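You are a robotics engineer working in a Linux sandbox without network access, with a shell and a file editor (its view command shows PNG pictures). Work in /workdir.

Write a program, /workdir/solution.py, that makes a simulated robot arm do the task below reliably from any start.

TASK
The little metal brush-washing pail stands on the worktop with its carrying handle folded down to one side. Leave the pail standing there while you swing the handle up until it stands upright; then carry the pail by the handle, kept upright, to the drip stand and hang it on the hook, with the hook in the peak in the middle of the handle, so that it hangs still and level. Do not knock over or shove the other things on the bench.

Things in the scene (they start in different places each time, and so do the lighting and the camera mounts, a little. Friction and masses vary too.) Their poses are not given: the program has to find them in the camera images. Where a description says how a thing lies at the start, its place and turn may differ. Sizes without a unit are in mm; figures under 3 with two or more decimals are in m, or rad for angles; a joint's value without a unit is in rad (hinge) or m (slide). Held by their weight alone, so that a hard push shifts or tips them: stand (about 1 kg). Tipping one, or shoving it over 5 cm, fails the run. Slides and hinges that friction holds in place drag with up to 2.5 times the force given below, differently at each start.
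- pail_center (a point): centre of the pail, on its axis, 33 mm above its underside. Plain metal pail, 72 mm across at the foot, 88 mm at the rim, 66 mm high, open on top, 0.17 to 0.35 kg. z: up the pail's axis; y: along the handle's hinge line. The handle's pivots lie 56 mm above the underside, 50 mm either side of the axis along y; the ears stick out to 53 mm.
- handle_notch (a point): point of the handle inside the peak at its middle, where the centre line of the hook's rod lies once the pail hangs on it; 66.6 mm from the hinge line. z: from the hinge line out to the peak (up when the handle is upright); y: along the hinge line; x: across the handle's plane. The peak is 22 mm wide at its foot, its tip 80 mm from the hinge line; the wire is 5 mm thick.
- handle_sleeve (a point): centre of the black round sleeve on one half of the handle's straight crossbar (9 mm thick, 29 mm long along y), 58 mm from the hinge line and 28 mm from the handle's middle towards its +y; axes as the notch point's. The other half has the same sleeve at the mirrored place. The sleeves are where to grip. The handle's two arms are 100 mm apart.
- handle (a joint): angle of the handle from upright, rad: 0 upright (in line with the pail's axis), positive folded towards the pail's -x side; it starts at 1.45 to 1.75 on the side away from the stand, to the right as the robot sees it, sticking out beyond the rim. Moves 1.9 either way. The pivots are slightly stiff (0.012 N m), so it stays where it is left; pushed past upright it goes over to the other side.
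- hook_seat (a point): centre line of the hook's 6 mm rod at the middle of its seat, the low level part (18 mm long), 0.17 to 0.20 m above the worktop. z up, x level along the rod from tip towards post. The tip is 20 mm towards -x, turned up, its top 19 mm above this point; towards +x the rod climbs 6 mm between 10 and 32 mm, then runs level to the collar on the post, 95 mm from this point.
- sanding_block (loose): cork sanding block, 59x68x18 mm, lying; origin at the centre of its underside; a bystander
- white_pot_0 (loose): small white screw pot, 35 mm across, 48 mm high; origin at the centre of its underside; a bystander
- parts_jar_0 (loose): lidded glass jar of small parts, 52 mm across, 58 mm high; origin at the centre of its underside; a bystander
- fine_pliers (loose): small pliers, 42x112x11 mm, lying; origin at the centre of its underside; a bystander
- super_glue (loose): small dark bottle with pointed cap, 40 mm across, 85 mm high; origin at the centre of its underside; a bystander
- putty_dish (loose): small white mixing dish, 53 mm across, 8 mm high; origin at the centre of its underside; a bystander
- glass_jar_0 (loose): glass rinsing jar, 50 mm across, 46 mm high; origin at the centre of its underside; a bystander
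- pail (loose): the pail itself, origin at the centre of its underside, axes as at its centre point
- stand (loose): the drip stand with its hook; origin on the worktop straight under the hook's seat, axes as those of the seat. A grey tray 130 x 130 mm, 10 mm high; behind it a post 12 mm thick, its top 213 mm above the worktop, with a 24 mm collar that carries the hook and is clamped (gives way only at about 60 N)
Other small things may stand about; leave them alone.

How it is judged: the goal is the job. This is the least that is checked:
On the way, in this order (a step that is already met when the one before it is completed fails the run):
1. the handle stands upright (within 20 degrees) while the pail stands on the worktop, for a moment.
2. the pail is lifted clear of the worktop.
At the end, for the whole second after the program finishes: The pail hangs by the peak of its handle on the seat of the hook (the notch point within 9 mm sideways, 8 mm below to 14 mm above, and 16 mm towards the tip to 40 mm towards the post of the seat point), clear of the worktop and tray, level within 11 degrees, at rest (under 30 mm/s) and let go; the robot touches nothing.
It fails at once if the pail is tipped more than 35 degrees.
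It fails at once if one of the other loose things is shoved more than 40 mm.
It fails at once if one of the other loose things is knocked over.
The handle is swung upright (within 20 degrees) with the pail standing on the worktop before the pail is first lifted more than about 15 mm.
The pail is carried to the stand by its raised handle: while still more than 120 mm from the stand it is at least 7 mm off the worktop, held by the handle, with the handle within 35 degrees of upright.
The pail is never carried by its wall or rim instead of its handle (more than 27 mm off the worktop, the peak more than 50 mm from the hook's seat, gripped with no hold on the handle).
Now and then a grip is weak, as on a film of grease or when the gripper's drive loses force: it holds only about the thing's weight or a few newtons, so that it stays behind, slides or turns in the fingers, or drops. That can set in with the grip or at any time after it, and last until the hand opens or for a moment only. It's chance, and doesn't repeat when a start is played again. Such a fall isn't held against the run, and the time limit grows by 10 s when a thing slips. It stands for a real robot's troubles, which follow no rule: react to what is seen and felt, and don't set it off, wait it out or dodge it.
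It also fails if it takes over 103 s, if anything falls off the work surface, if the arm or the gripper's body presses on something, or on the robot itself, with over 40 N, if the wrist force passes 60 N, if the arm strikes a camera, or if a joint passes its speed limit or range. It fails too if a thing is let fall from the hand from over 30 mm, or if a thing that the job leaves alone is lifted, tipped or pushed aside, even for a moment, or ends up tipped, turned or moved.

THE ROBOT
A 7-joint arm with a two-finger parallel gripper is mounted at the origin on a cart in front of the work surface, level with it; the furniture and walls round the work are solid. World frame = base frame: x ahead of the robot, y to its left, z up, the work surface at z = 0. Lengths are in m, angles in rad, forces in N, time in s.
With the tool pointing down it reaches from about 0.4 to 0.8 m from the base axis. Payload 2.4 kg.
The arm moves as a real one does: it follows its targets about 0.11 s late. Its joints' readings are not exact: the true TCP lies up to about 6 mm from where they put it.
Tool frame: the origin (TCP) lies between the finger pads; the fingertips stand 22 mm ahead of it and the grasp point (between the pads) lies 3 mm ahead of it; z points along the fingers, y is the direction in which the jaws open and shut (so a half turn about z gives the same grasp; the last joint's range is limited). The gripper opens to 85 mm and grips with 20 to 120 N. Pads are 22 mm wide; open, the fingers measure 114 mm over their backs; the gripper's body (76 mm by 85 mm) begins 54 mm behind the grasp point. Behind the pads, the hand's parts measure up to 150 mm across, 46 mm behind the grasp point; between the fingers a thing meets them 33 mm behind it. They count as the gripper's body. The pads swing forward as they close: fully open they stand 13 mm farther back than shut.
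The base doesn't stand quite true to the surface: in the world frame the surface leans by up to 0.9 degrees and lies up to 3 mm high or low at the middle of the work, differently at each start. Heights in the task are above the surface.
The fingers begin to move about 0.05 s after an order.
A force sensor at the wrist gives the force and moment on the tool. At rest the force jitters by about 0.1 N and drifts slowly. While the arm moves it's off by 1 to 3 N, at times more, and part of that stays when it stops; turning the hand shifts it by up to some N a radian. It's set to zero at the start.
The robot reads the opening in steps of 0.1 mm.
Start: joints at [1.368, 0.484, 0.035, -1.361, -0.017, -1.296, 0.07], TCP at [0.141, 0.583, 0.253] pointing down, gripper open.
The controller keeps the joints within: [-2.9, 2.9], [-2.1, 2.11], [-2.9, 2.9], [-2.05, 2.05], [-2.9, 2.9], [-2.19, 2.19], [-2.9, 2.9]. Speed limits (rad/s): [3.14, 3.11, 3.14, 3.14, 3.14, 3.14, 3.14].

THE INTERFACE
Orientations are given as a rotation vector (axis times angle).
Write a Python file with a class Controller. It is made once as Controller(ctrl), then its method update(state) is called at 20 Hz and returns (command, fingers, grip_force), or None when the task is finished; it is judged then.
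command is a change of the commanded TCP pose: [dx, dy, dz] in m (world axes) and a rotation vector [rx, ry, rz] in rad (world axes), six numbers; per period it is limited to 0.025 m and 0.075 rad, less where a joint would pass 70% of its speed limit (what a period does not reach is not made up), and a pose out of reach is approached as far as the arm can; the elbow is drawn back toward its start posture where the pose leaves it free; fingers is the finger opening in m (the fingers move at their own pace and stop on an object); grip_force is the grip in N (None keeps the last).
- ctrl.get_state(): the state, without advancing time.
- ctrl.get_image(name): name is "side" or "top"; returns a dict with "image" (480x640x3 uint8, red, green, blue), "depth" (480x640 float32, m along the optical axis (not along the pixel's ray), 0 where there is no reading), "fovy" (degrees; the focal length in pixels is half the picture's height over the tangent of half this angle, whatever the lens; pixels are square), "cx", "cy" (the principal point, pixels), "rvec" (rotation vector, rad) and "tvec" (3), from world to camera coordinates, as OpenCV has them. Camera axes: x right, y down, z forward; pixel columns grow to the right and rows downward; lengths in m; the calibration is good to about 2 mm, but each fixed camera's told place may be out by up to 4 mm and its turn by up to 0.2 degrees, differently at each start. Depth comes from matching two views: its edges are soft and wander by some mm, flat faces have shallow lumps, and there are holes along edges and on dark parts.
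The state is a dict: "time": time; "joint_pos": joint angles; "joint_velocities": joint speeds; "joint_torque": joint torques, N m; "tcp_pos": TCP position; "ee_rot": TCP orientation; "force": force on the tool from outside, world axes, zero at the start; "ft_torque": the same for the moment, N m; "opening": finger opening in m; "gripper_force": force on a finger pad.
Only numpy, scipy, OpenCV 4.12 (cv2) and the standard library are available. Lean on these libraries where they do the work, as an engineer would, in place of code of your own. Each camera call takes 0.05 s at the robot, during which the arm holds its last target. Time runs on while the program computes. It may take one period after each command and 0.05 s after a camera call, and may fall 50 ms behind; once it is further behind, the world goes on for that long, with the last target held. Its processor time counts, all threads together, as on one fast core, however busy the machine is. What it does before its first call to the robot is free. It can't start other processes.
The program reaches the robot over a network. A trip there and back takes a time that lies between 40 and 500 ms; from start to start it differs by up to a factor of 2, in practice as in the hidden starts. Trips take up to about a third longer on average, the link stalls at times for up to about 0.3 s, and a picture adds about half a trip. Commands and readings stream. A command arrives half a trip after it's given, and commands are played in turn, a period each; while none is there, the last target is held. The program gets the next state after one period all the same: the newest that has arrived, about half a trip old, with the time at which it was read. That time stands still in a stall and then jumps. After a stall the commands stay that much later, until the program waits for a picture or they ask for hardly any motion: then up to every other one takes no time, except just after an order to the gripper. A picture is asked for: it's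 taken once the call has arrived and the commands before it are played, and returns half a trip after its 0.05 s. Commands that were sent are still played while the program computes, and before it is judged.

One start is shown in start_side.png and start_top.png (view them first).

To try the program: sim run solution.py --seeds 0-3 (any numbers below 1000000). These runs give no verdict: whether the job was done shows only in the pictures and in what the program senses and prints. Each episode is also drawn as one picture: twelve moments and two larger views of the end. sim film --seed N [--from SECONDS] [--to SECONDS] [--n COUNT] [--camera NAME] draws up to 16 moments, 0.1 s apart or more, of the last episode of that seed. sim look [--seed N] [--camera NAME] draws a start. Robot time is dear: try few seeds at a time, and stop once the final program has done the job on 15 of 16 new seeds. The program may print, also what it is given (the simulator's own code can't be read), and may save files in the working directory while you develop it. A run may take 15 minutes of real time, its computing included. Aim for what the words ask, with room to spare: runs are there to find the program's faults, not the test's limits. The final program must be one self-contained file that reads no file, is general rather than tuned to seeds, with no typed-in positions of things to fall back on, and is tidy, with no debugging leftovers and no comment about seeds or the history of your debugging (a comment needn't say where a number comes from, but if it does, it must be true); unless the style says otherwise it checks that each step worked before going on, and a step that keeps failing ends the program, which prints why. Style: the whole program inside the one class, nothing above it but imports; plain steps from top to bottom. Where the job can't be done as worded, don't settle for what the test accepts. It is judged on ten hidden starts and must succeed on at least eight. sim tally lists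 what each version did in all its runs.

View /workdir/start_side.png

View /workdir/start_top.png

```bash
cd /workdir; ls -la; sim --help; sim run --help; sim film --help; sim look --help; nproc; python3 -V; python3 -c "import matplotlib"
```

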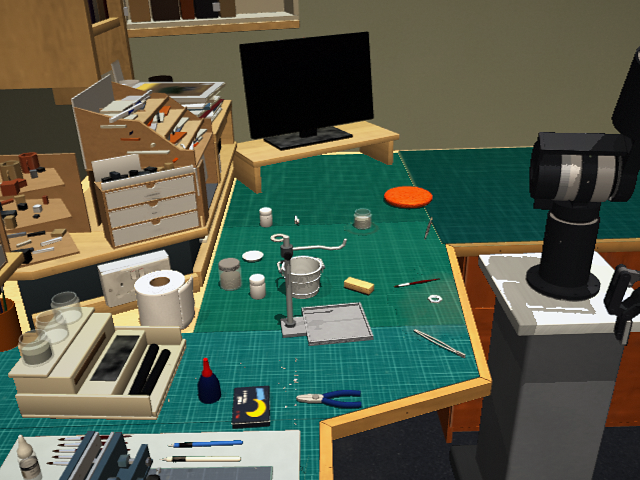

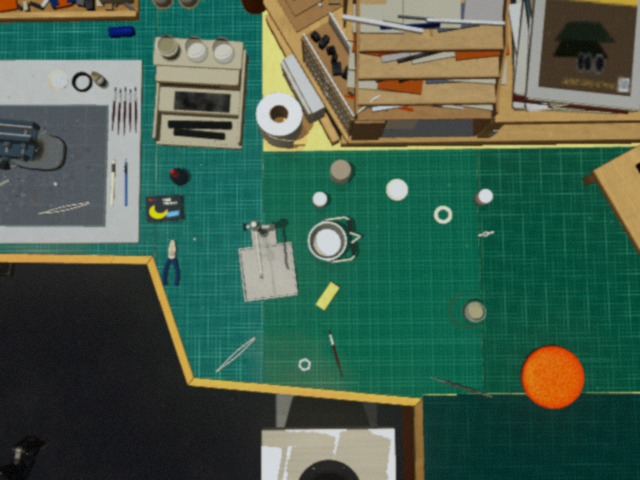

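```text
total 956
drwxr-xr-x  3 agent agent   4096 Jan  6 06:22 .
drwxr-xr-x 23 root  root    4096 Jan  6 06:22 ..
drwxr-xr-x  2 agent agent   4096 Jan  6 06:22 pics
-rw-r--r--  1 agent agent 464356 Jan  1  1970 start_side.png
-rw-r--r--  1 agent agent 497862 Jan  1  1970 start_top.png
usage: sim [-h] {run,look,film,tally} ...

positional arguments:
  {run,look,film,tally}

options:
  -h, --help            show this help message and exit
usage: sim run [-h] [--seeds SEEDS] [--film] program

positional arguments:
  program

options:
  -h, --help     show this help message and exit
  --seeds SEEDS
  --film
usage: sim film [-h] [--seed SEED] [--from START] [--to STOP] [--n N]
                [--camera CAMERA]

options:
  -h, --help       show this help message and exit
  --seed SEED
  --from START
  --to STOP
  --n N
  --camera CAMERA
usage: sim look [-h] [--seed SEED] [--camera CAMERA]

options:
  -h, --help       show this help message and exit
  --seed SEED
  --camera CAMERA
4
Python 3.13.15
Traceback (most recent call last):
  File "<string>", line 1, in <module>
    import matplotlib
ModuleNotFoundError: No module named 'matplotlib'
```

```bash
cd /workdir; mkdir -p data dev; cat > dev/cap.py <<'E'
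import numpy as np, pickle, time, os
class Controller:
    def __init__(s, ctrl):
        s.c=ctrl
    def update(s, st):
        d={'st':st,'top':[],'side':[]}
        for k in range(3):
            for n in('top','side'):
                d[n].append(s.c.get_image(n))
                print(n, s.c.get_state()['time'])
        print(st)
        for n in('top','side'): print({k:v for k,v in d[n][0].items() if k not in('image','depth')})
        fn='/workdir/data/cap_%d.pkl'%time.time_ns()
        pickle.dump(d,open(fn,'wb')); print(fn)
        return None
E
sim run dev/cap.py --seeds 0-5; ls data pics
```

```text
seed 0: ran (2.53 s)
  peaks (forces smoothed over 0.04 s; joint_speed as a share of its limit): {'wrist_N': 0.03, 'joint_speed': 0.0}
  printed:
    top 0.1417
    side 0.3833
    top 0.5667
    side 0.7167
    top 0.9833
    side 1.175
    {'time': 0.0, 'joint_pos': array([ 1.36769468,  0.48552425,  0.03538424, -1.36105098, -0.01701171,
           -1.2965113 ,  0.07011414]), 'joint_velocities': array([-5.89033176e-04, -2.67639222e-04, -7.99034094e-04,  9.31803243e-05,
            6.13088439e-04,  1.95151470e-03,  1.73754546e-04]), 'joint_torque': array([-5.56777373e-02, -3.52885135e+01, -1.56339023e+00,  1.65235965e+01,
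           -6.13194749e-01, -3.26102369e-02,  2.65756130e-02]), 'tcp_pos': array([0.14066396, 0.58321798, 0.25261923]), 'ee_rot': array([ 2.46762717e+00,  1.94319789e+00, -1.54009816e-03]), 'force': array([0., 0., 0.]), 'ft_torque': array([-0.00407125, -0.00263343, -0.0061238 ]), 'gripper_force': 0.0, 'opening': 0.08544500000000001}
    {'fovy': 43.97828023548803, 'cx': 317.0676772855466, 'cy': 245.7195365893104, 'rvec': array([ 2.19000336, -2.18148845,  0.06232887]), 'tvec': array([0.02676901, 0.59980548, 1.41499795])}
    {'fovy': 43.51230670650715, 'cx': 311.7774191437278, 'cy': 243.38581123502954, 'rvec': array([-0.01220318, -2.64808323,  1.67074515]), 'tvec': array([0.5761967 , 0.12021676, 1.38912795])}
    /workdir/data/cap_1799216594659341860.pkl
seed 1: ran (2.87 s)
  peaks (forces smoothed over 0.04 s; joint_speed as a share of its limit): {'wrist_N': 0.04, 'joint_speed': 0.0}
  printed:
    top 0.1833
    side 0.4083
    top 0.725
    side 0.975
    top 1.2333
    side 1.4667
    {'time': 0.0, 'joint_pos': array([ 1.36773267,  0.48552237,  0.03537713, -1.36105944, -0.01700532,
           -1.29649526,  0.07009631]), 'joint_velocities': array([-6.55447656e-04,  3.35657306e-04,  6.91053488e-04,  1.66935339e-03,
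           -1.18845758e-04, -3.87365902e-04,  8.45286685e-05]), 'joint_torque': array([-4.74345788e-01, -3.48822817e+01, -1.67270480e+00,  1.66308258e+01,
           -6.11393755e-01,  3.25584184e-03,  2.60893228e-02]), 'tcp_pos': array([0.14064379, 0.58322349, 0.25261708]), 'ee_rot': array([ 2.46758715e+00,  1.94326218e+00, -1.53219400e-03]), 'force': array([0., 0., 0.]), 'ft_torque': array([ 0.00604303, -0.01382617,  0.00409061]), 'gripper_force': 0.0, 'opening': 0.08544500000000001}
    {'fovy': 43.97828023548803, 'cx': 317.0676772855466, 'cy': 245.7195365893104, 'rvec': array([ 2.19075145, -2.23316681,  0.03908479]), 'tvec': array([0.0194411 , 0.56642919, 1.43091075])}
    {'fovy': 43.51230670650715, 'cx': 311.7774191437278, 'cy': 243.38581123502954, 'rvec': array([ 0.01697201,  2.65504931, -1.65649736]), 'tvec': array([0.57217189, 0.11457732, 1.41691328])}
    /workdir/data/cap_1799216596511285258.pkl
seed 2: ran (2.91 s)
  peaks (forces smoothed over 0.04 s; joint_speed as a share of its limit): {'wrist_N': 0.02, 'joint_speed': 0.0}
  printed:
    top 0.25
    side 0.5167
    top 0.725
    side 0.9917
    top 1.2833
    side 1.5417
    {'time': 0.0, 'joint_pos': array([ 1.36770906,  0.48452343,  0.03537588, -1.36185721, -0.01701971,
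           -1.2964786 ,  0.07010231]), 'joint_velocities': array([ 4.06075214e-04,  1.81773196e-05,  3.72831977e-04, -2.76055871e-04,
            4.98473068e-04, -6.10057405e-06,  5.50865696e-05]), 'joint_torque': array([ 4.27934175e-02, -3.94871697e+01, -1.55965423e+00,  1.41284776e+01,
           -5.99700566e-01, -3.56043755e-02, -4.64168108e-03]), 'tcp_pos': array([0.14060611, 0.58292355, 0.25290457]), 'ee_rot': array([ 2.46768807e+00,  1.94331435e+00, -1.23029685e-03]), 'force': array([0., 0., 0.]), 'ft_torque': array([ 0.00152192,  0.00793993, -0.00432438]), 'gripper_force': 0.0, 'opening': 0.08544500000000001}
    {'fovy': 43.97828023548803, 'cx': 317.0676772855466, 'cy': 245.7195365893104, 'rvec': array([ 2.15030718, -2.21479781,  0.05381886]), 'tvec': array([0.03378287, 0.58194481, 1.43651589])}
    {'fovy': 43.51230670650715, 'cx': 311.7774191437278, 'cy': 243.38581123502954, 'rvec': array([-0.02653274, -2.65772484,  1.64237515]), 'tvec': array([0.59872016, 0.10354878, 1.39566611])}
    /workdir/data/cap_1799216595821156121.pkl
seed 3: ran (2.65 s)
  peaks (forces smoothed over 0.04 s; joint_speed as a share of its limit): {'wrist_N': 0.03, 'joint_speed': 0.0}
  printed:
    top 0.1667
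    side 0.3833
    top 0.6333
    side 0.8333
    top 1.0667
    side 1.2917
    {'time': 0.0, 'joint_pos': array([ 1.36767011,  0.48452181,  0.03535727, -1.36185944, -0.01700139,
           -1.29649256,  0.07010511]), 'joint_velocities': array([ 1.20070792e-04,  2.83075192e-04, -2.44141088e-04, -7.89571272e-04,
            8.21592641e-05,  2.93159619e-04,  3.39432186e-04]), 'joint_torque': array([ 5.12569957e-01, -3.93555734e+01, -1.32964395e+00,  1.41228517e+01,
           -5.74171129e-01, -1.03267538e-02,  3.22124789e-02]), 'tcp_pos': array([0.14063232, 0.58291025, 0.25290469]), 'ee_rot': array([ 2.46774678e+00,  1.94323433e+00, -1.25704077e-03]), 'force': array([0., 0., 0.]), 'ft_torque': array([-0.0040219 , -0.00559116, -0.00854986]), 'gripper_force': 0.0, 'opening': 0.08544500000000001}
    {'fovy': 43.97828023548803, 'cx': 317.0676772855466, 'cy': 245.7195365893104, 'rvec': array([ 2.17190819, -2.1998192 ,  0.05868242]), 'tvec': array([0.02530598, 0.57788158, 1.42996799])}
    {'fovy': 43.51230670650715, 'cx': 311.7774191437278, 'cy': 243.38581123502954, 'rvec': array([ 0.04400662, -2.66768659,  1.64718943]), 'tvec': array([0.58228966, 0.11618872, 1.38300111])}
    /workdir/data/cap_1799216594702052927.pkl
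seed 4: ran (2.79 s)
  peaks (forces smoothed over 0.04 s; joint_speed as a share of its limit): {'wrist_N': 0.02, 'joint_speed': 0.0}
  printed:
    top 0.1917
    side 0.4417
    top 0.6583
    side 0.95
    top 1.1667
    side 1.425
    {'time': 0.0, 'joint_pos': array([ 1.36772547,  0.48552146,  0.0353774 , -1.36185138, -0.01700504,
           -1.29649923,  0.07008533]), 'joint_velocities': array([-0.00018273, -0.00030701, -0.00033771,  0.00019806,  0.00028978,
           -0.00116731,  0.00012148]), 'joint_torque': array([-3.38092503e-01, -3.48930528e+01, -1.64897558e+00,  1.42146789e+01,
           -6.35087032e-01,  3.23548061e-02, -1.15920019e-02]), 'tcp_pos': array([0.14058809, 0.58290838, 0.25230803]), 'ee_rot': array([ 2.46715306e+00,  1.94295424e+00, -2.46077419e-03]), 'force': array([0., 0., 0.]), 'ft_torque': array([ 0.01588066, -0.01140615,  0.01705401]), 'gripper_force': 0.0, 'opening': 0.08544500000000001}
    {'fovy': 43.97828023548803, 'cx': 317.0676772855466, 'cy': 245.7195365893104, 'rvec': array([ 2.16273087, -2.23144294,  0.07471809]), 'tvec': array([0.02485154, 0.6061403 , 1.41355592])}
    {'fovy': 43.51230670650715, 'cx': 311.7774191437278, 'cy': 243.38581123502954, 'rvec': array([-0.06390785,  2.64057408, -1.67569322]), 'tvec': array([0.58944109, 0.16220831, 1.40313756])}
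    /workdir/data/cap_1799216622227739077.pkl
seed 5: ran (2.62 s)
  peaks (forces smoothed over 0.04 s; joint_speed as a share of its limit): {'wrist_N': 0.02, 'joint_speed': 0.0}
  printed:
    top 0.1167
    side 0.5
    top 0.6917
    side 0.8583
    top 1.0667
    side 1.2583
    {'time': 0.0, 'joint_pos': array([ 1.3677081 ,  0.48552752,  0.03537363, -1.36106643, -0.0170052 ,
           -1.29650146,  0.07008262]), 'joint_velocities': array([-0.00029141, -0.00088483,  0.00013359,  0.00043825,  0.00031761,
           -0.00164479, -0.00027875]), 'joint_torque': array([ -0.04113924, -35.46205653,  -1.58907689,  16.45445077,
            -0.62514022,  -0.04748752,   0.03838047]), 'tcp_pos': array([0.14065903, 0.58321474, 0.25261141]), 'ee_rot': array([ 2.46759019e+00,  1.94323681e+00, -1.55224816e-03]), 'force': array([0., 0., 0.]), 'ft_torque': array([-0.0013421 ,  0.00359237,  0.00575861]), 'gripper_force': 0.0, 'opening': 0.08544500000000001}
    {'fovy': 43.97828023548803, 'cx': 317.0676772855466, 'cy': 245.7195365893104, 'rvec': array([ 2.15966754, -2.20087327,  0.06723545]), 'tvec': array([0.02431117, 0.58962826, 1.43227352])}
    {'fovy': 43.51230670650715, 'cx': 311.7774191437278, 'cy': 243.38581123502954, 'rvec': array([-0.05227821, -2.67624206,  1.64228742]), 'tvec': array([0.57763669, 0.08759154, 1.40126445])}
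    /workdir/data/cap_1799216622354216298.pkl
6 run
data:
cap_1799216594659341860.pkl
cap_1799216594702052927.pkl
cap_1799216595821156121.pkl
cap_1799216596511285258.pkl
cap_1799216622227739077.pkl
cap_1799216622354216298.pkl

pics:
```

```bash
cd /workdir/data; mv cap_1799216594659341860.pkl s0.pkl; mv cap_1799216596511285258.pkl s1.pkl; mv cap_1799216595821156121.pkl s2.pkl; mv cap_1799216594702052927.pkl s3.pkl; mv cap_1799216622227739077.pkl s4.pkl; mv cap_1799216622354216298.pkl s5.pkl; cd ..
cat > dev/u.py <<'E'
import numpy as np, pickle, cv2
from scipy.spatial.transform import Rotation as Rot
def load(i): return pickle.load(open(f'/workdir/data/s{i}.pkl','rb'))
def cam(p):
    f=240/np.tan(np.radians(p['fovy'])/2); return f,Rot.from_rotvec(p['rvec']).as_matrix(),np.array(p['tvec'])
def proj(p,X):
    f,R,t=cam(p); c=np.asarray(X)@R.T+t
    return np.stack([f*c[...,0]/c[...,2]+p['cx'],f*c[...,1]/c[...,2]+p['cy']],-1)
def cloud(p,d=None):
    f,R,t=cam(p); d=p['depth'] if d is None else d
    v,u=np.mgrid[:480,:640]
    c=np.stack([(u-p['cx'])/f*d,(v-p['cy'])/f*d,d],-1)
    return (c-t)@R
def hcol(P,d,lo=-0.01,hi=0.23):
    h=cv2.applyColorMap(np.uint8(np.clip((P[...,2]-lo)/(hi-lo),0,1)*255),cv2.COLORMAP_TURBO); h[d==0]=0; return h
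E
cat > dev/v1.py <<'E'
from u import *
for n,(x0,x1,y0,y1) in {'top':(190,430,150,330),'side':(210,450,200,380)}.items():
  for g in (0,1):
    rows=[]
    for i in range(3*g,3*g+3):
        p=load(i)[n][0]; P=cloud(p)
        a=p['image'][y0:y1,x0:x1,::-1]; h=hcol(P,p['depth'])[y0:y1,x0:x1]
        rows.append(cv2.resize(np.hstack([a,h]),None,fx=3,fy=3,interpolation=cv2.INTER_NEAREST))
    cv2.imwrite(f'/workdir/pics/v_{n}{g}.png',np.vstack(rows))
E
cd dev; python3 v1.py
```

View /workdir/pics/v_top0.png

View /workdir/pics/v_side0.png

View /workdir/pics/v_top1.png

View /workdir/pics/v_side1.png

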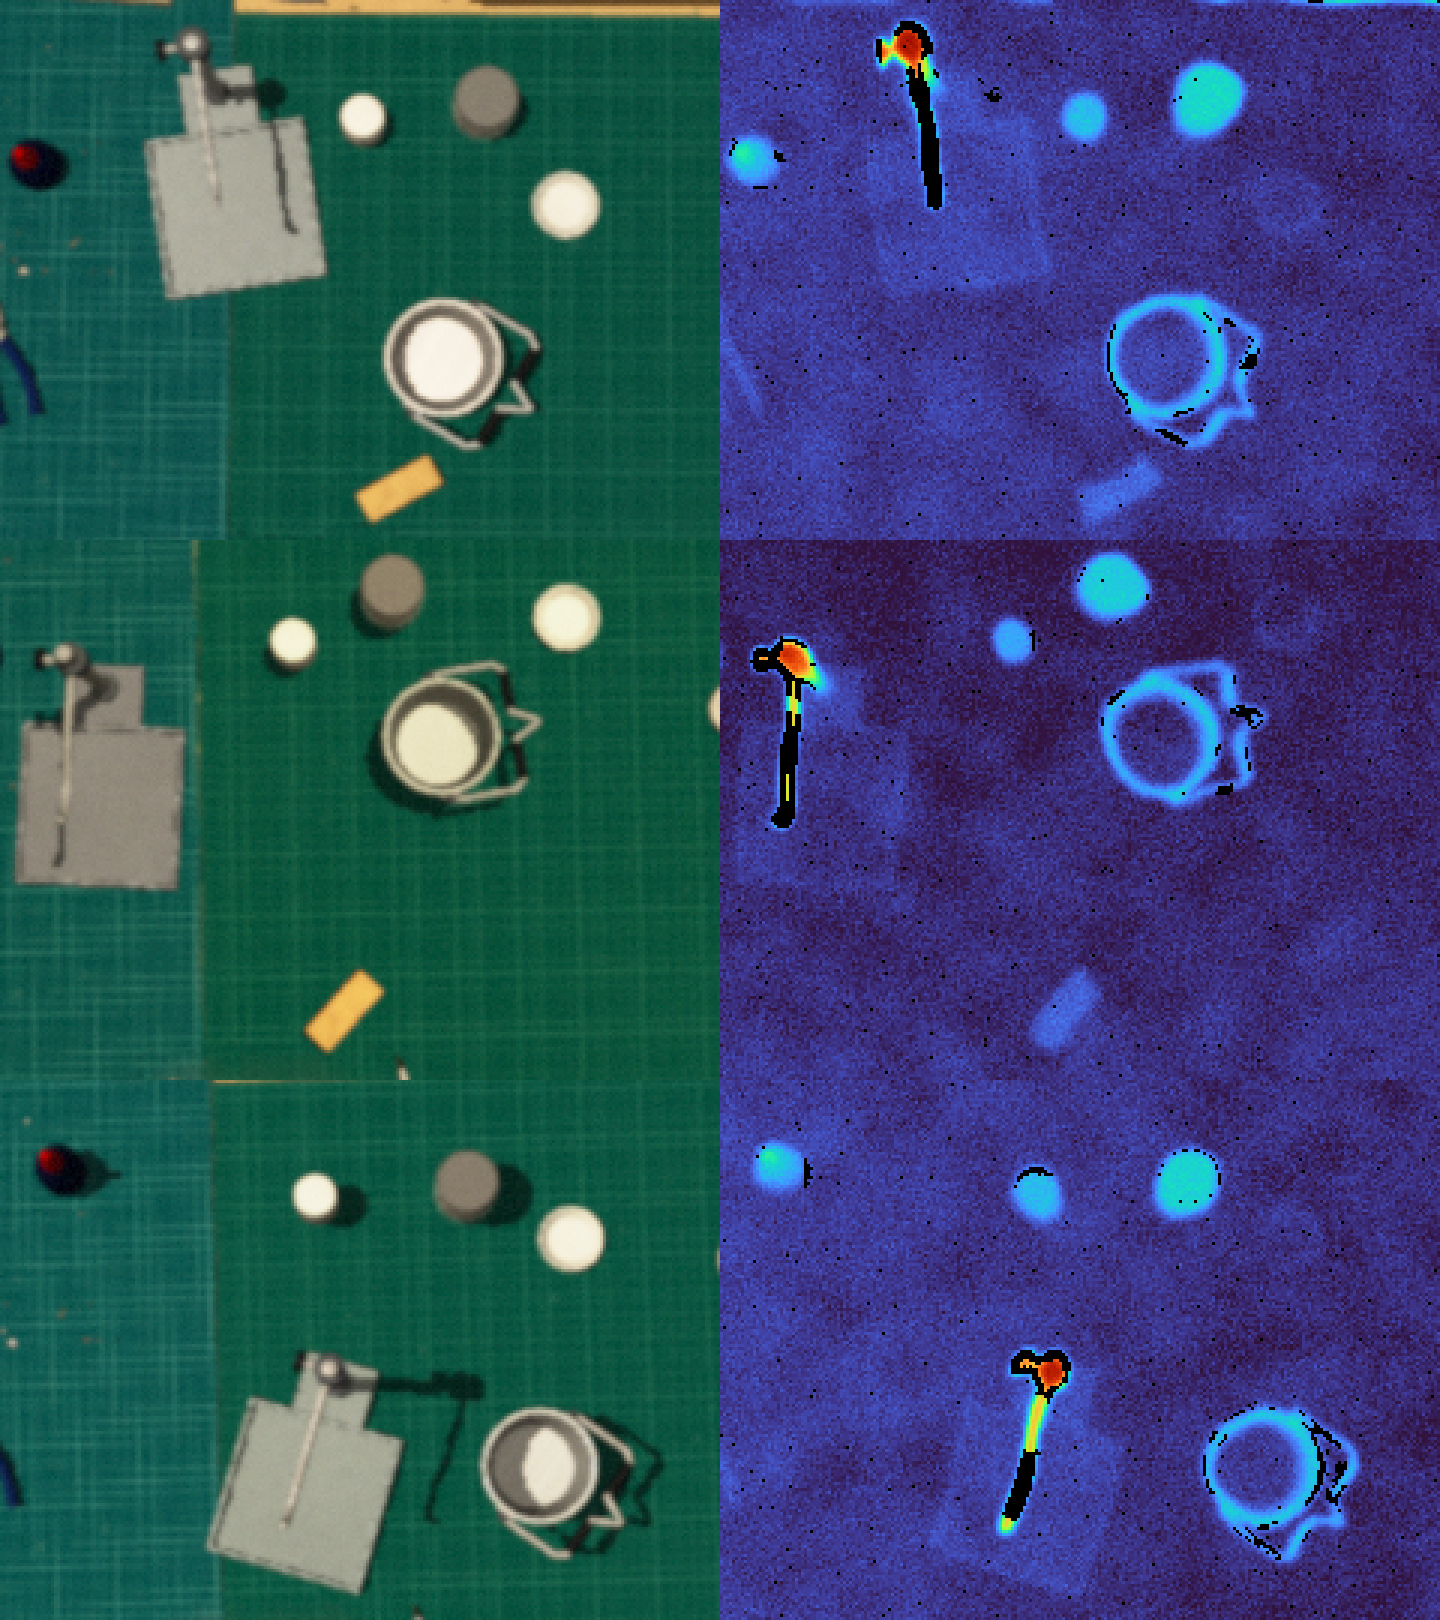

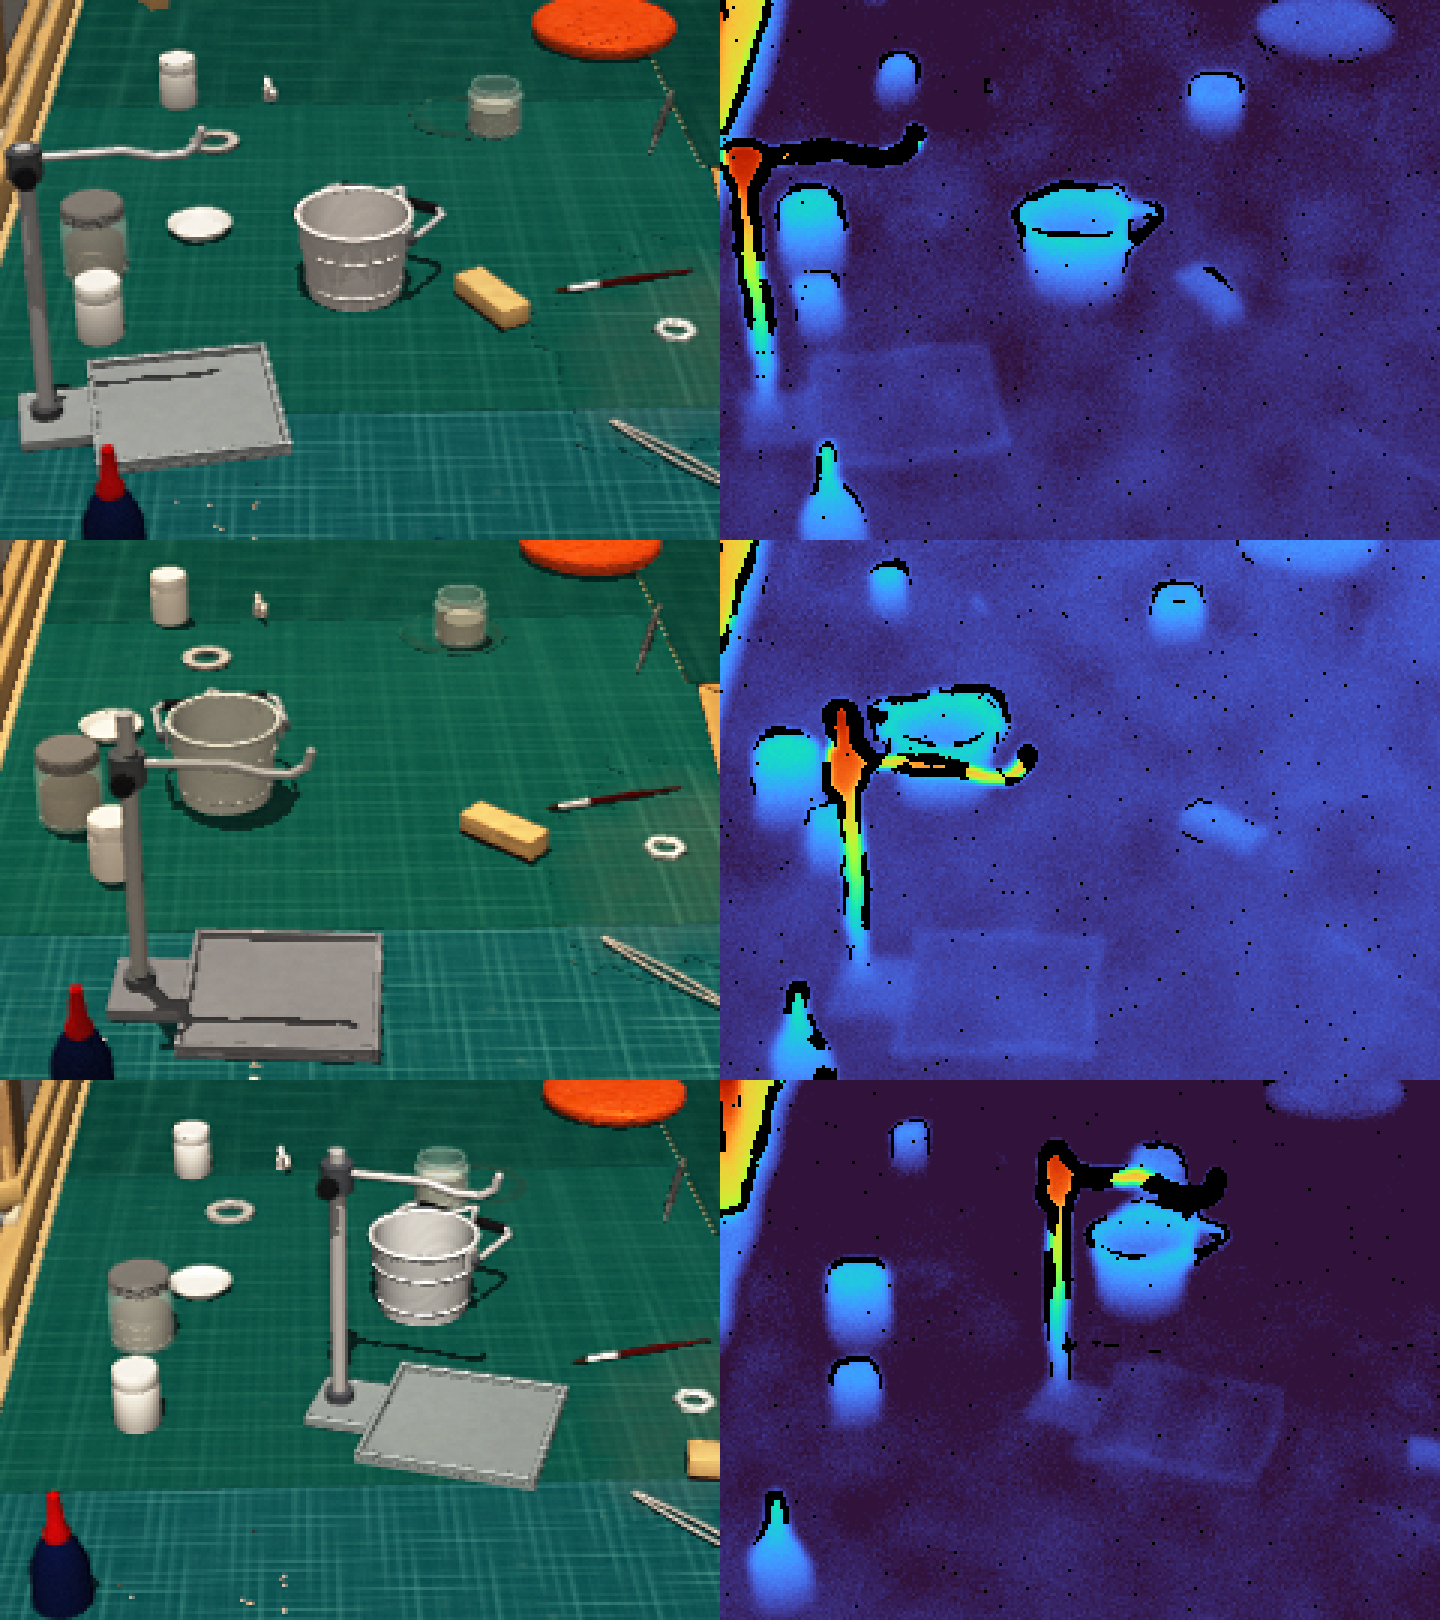

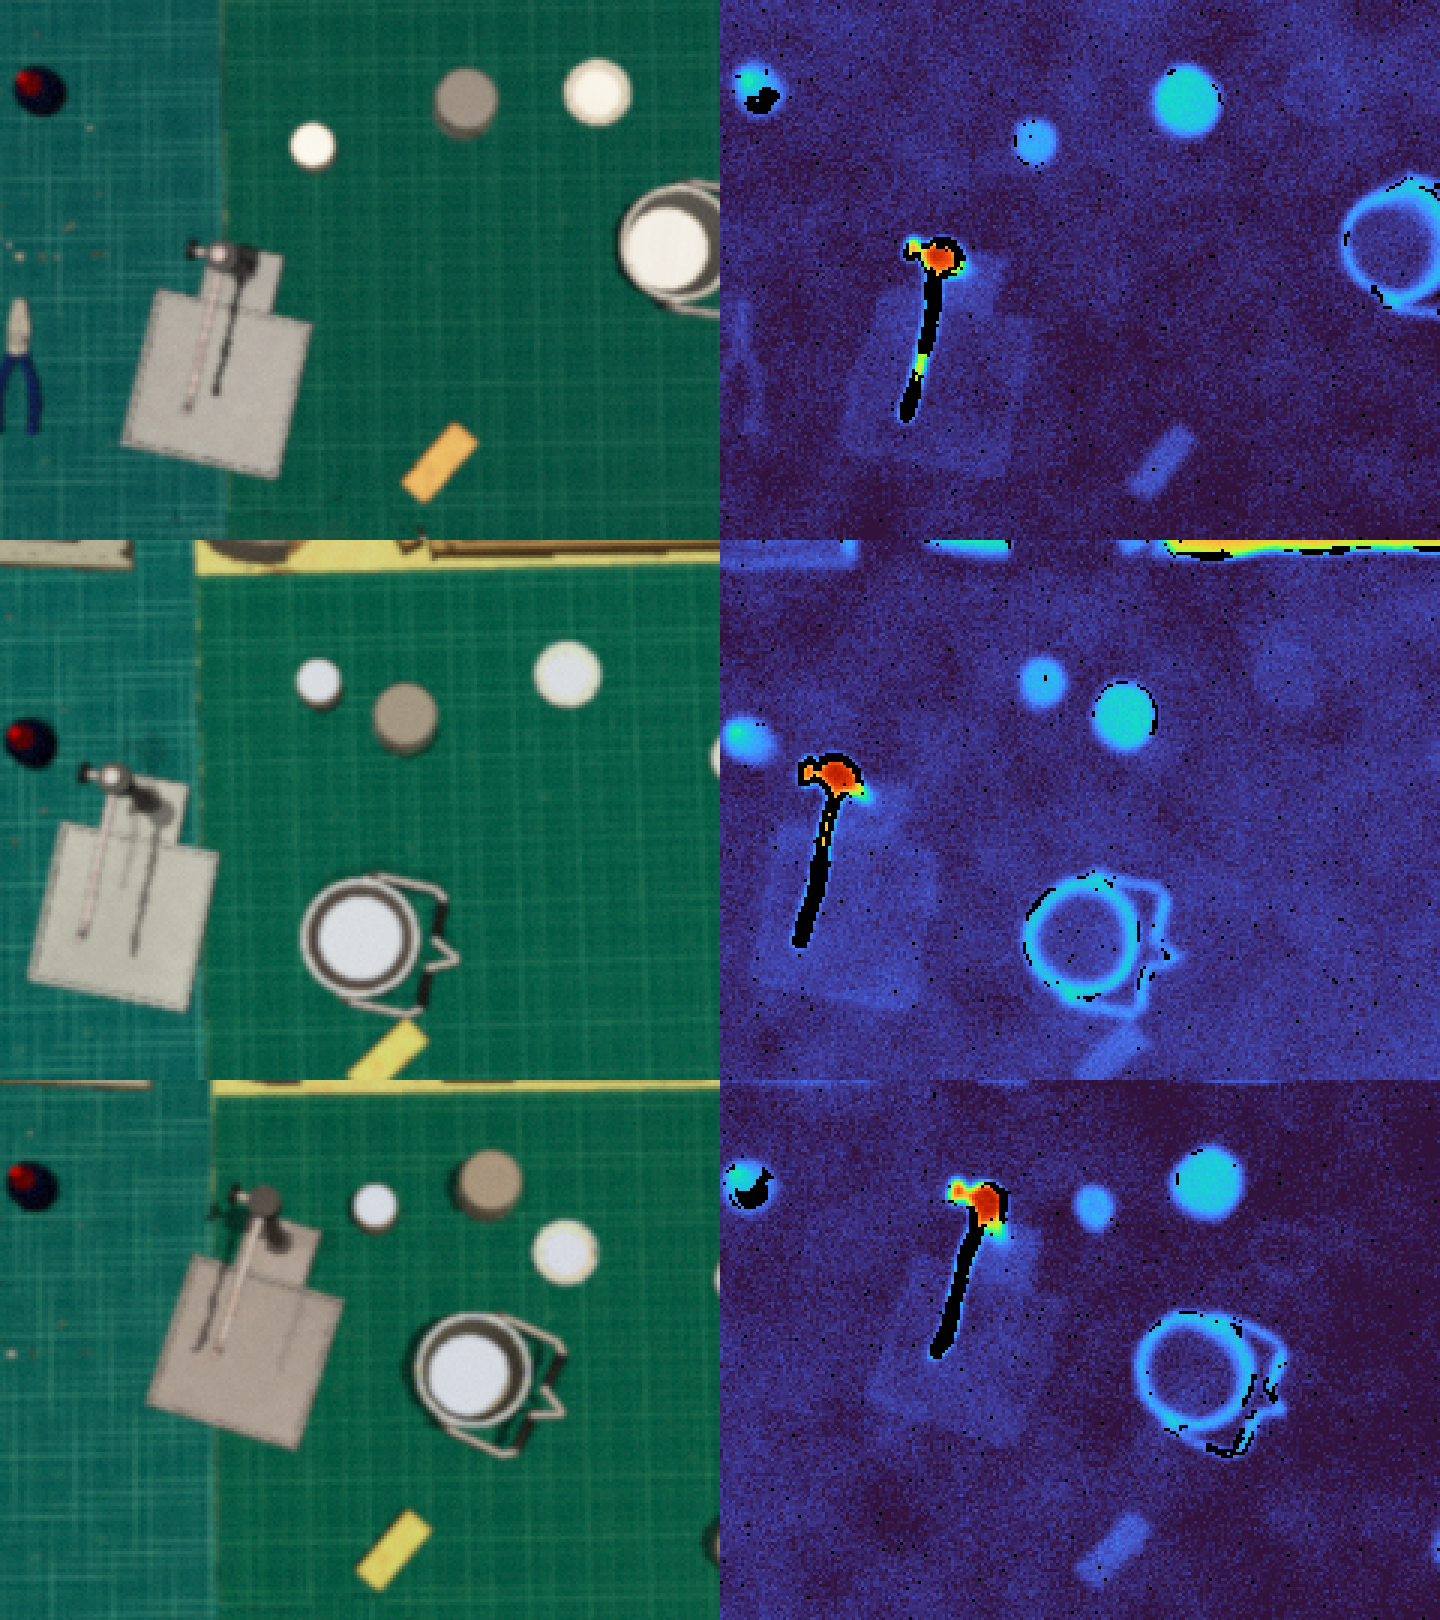

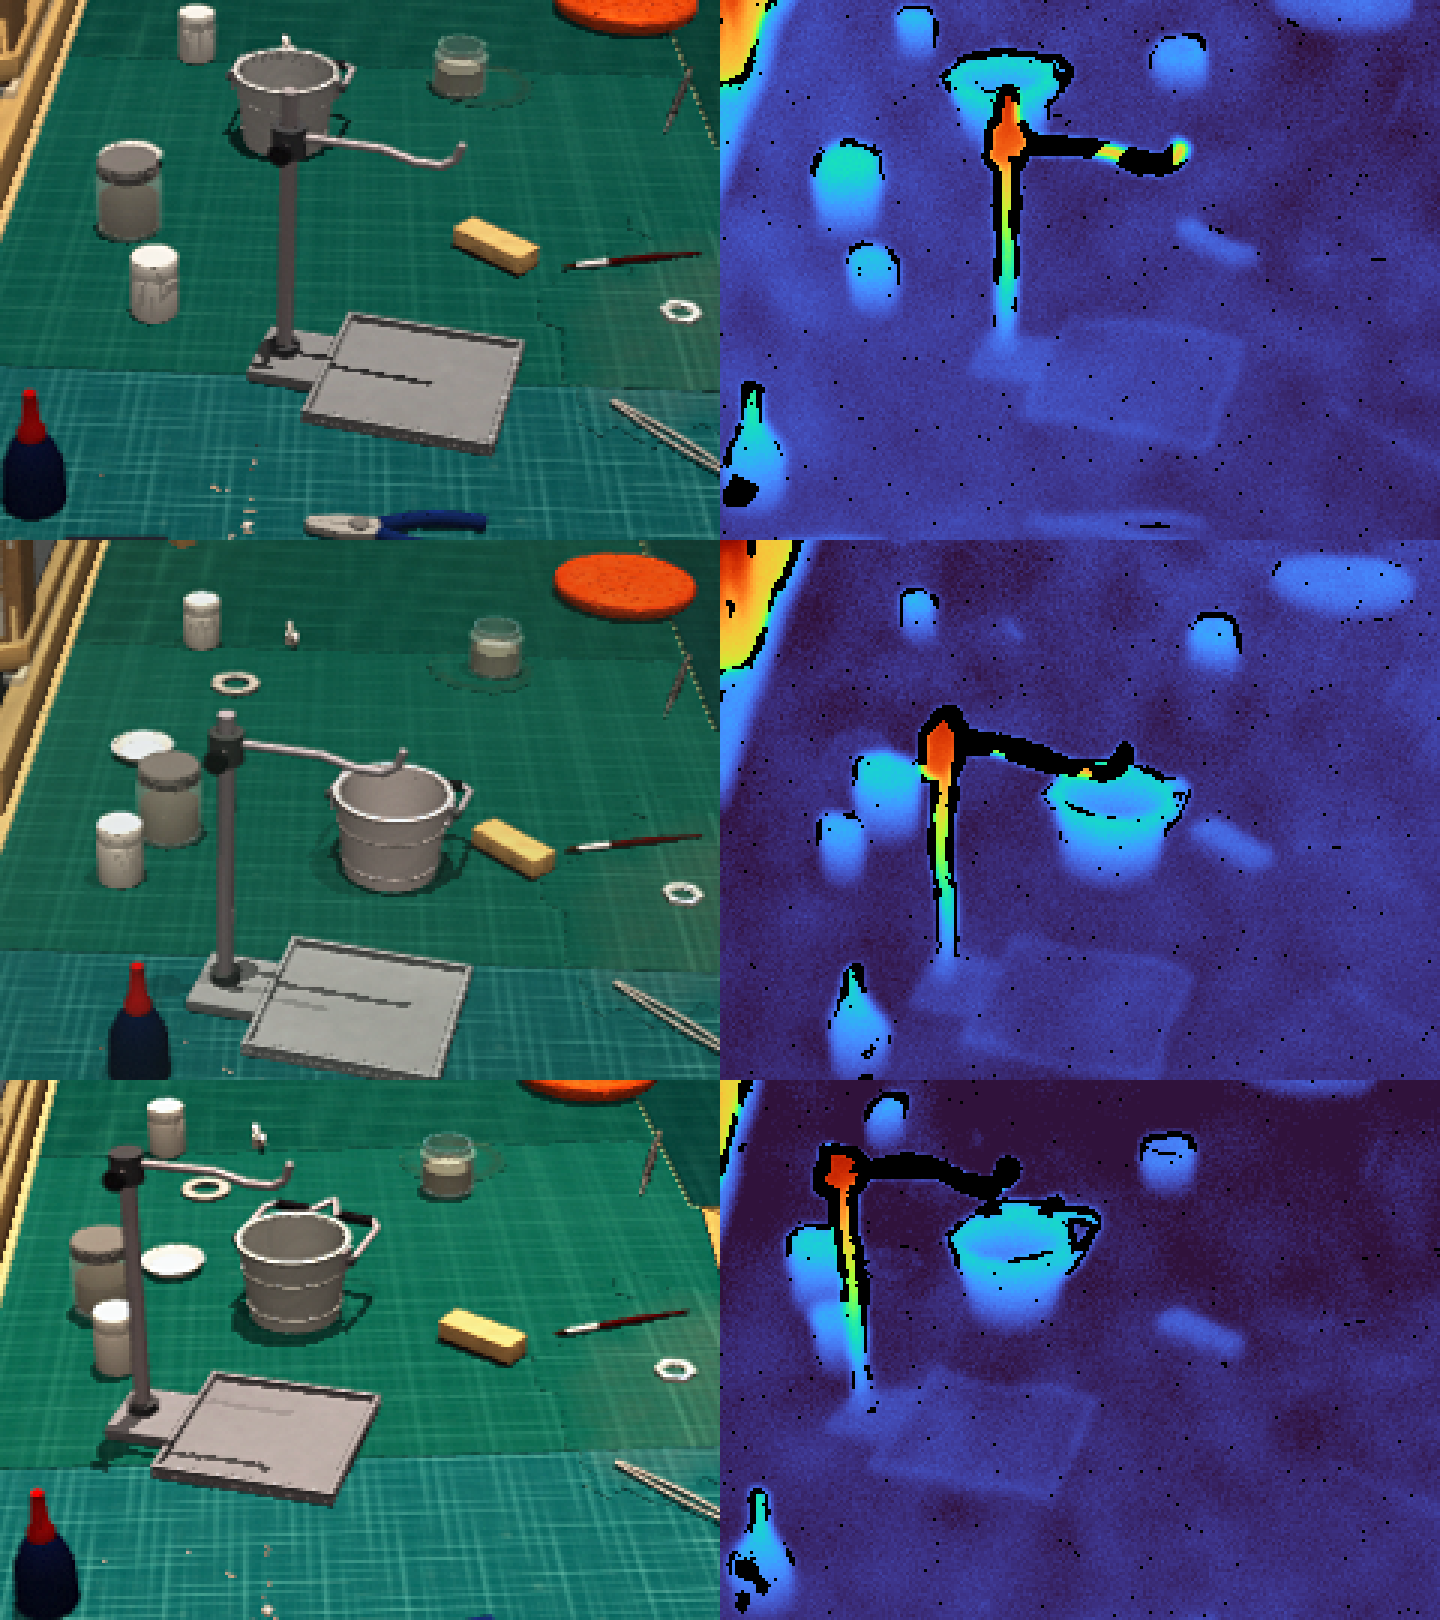

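```bash
cd /workdir/dev; cat > v2.py <<'E'
from u import *
for i in range(6):
    d=load(i)
    for n in('top','side'):
        p=d[n][0]; f,R,t=cam(p); P=cloud(p)
        im=p['image'].astype(float)
        m=(P[...,0]>.35)&(P[...,0]<.78)&(abs(P[...,1])<.35)&(abs(P[...,2])<.025)&(im[...,1]>1.5*im[...,0])&(p['depth']>0)
        Q=P[m]
        for k in range(3):
            A=np.c_[Q[:,0]-.57,Q[:,1],np.ones(len(Q))]; c=np.linalg.lstsq(A,Q[:,2],rcond=None)[0]; r=Q[:,2]-A@c; Q=Q[abs(r)<2.5*r.std()]
        dd=(d[n][1]['depth']-p['depth'])[m]; dd=dd[abs(dd)<.05]
        print(i,n,'cam',np.round(-R.T@t,3),'f %.1f'%f,'plane deg',np.round(np.degrees(c[:2]),2),'z %.1f'%(c[2]*1e3),'res %.1f'%(r.std()*1e3),'frame diff %.1f'%(dd.std()*1e3), 'img noise',(d[n][1]['image']-im)[m].std().round(1))
# rectified close-ups
rows=[]
for i in range(6):
    d=load(i); p=dict(d['top'][0]); im=np.mean([q['image'] for q in d['top']],0).astype(np.uint8)
    P=cloud(p)
    h=P[...,2]; m=(h>.04)&(h<.08)&(P[...,0]>.4)&(P[...,0]<.75)&(abs(P[...,1])<.3)
    n,l,s,c=cv2.connectedComponentsWithStats(cv2.dilate(m.astype(np.uint8),np.ones((3,3))))
    k=1+np.argmax(s[1:,2]*s[1:,3]); u,v=c[k].astype(int)
    a=cv2.resize(im[v-32:v+32,u-32:u+32,::-1],None,fx=8,fy=8,interpolation=cv2.INTER_CUBIC); rows.append(a); print(P[l==k][P[l==k][:,2]<.1].mean(0))
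cv2.imwrite('../pics/a.png',np.vstack([np.hstack(rows[:3]),np.hstack(rows[3:])]))
E
python3 v2.py
```

View /workdir/pics/a.png

```text
0 top cam [0.508 0.019 1.45 ] f 594.3 plane deg [-0.06  0.52] z 1.3 res 3.4 frame diff 4.7 img noise 3.6
0 side cam [0.568 1.201 0.714] f 601.4 plane deg [-0.13  0.56] z -3.4 res 2.3 frame diff 5.1 img noise 1.3
1 top cam [0.528 0.021 1.445] f 594.3 plane deg [-0.88  0.06] z -2.7 res 3.4 frame diff 4.7 img noise 3.7
1 side cam [0.594 1.213 0.723] f 601.4 plane deg [-0.86 -0.13] z 4.3 res 2.2 frame diff 5.0 img noise 1.3
2 top cam [ 0.491 -0.002  1.471] f 594.3 plane deg [0.24 0.73] z 0.4 res 3.5 frame diff 4.8 img noise 3.7
2 side cam [0.588 1.199 0.731] f 601.4 plane deg [0.17 0.82] z -8.9 res 2.1 frame diff 4.9 img noise 1.3
3 top cam [0.488 0.006 1.463] f 594.3 plane deg [0.72 0.04] z -4.6 res 3.5 frame diff 4.8 img noise 3.7
3 side cam [0.557 1.2   0.718] f 601.4 plane deg [0.93 0.07] z 2.8 res 2.3 frame diff 5.2 img noise 1.3
4 top cam [0.525 0.022 1.446] f 594.3 plane deg [-0.58 -0.23] z 0.2 res 3.4 frame diff 4.7 img noise 3.7
4 side cam [0.581 1.216 0.725] f 601.4 plane deg [-0.46  0.01] z -1.6 res 2.1 frame diff 5.3 img noise 1.3
5 top cam [0.486 0.    1.471] f 594.3 plane deg [-0.12  0.7 ] z -5.3 res 3.5 frame diff 4.9 img noise 3.7
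5 side cam [0.598 1.193 0.724] f 601.4 plane deg [0.15 0.74] z -4.0 res 2.1 frame diff 5.2 img noise 1.3
[ 0.5466153  -0.02676818  0.04183338]
[ 0.63985611 -0.04222659  0.03958892]
[ 0.49755367 -0.11094208  0.04231815]
[ 0.61559686 -0.23314638  0.04058211]
[0.51857742 0.02384864 0.04241596]
[ 0.58714568 -0.06266262  0.03910933]
```

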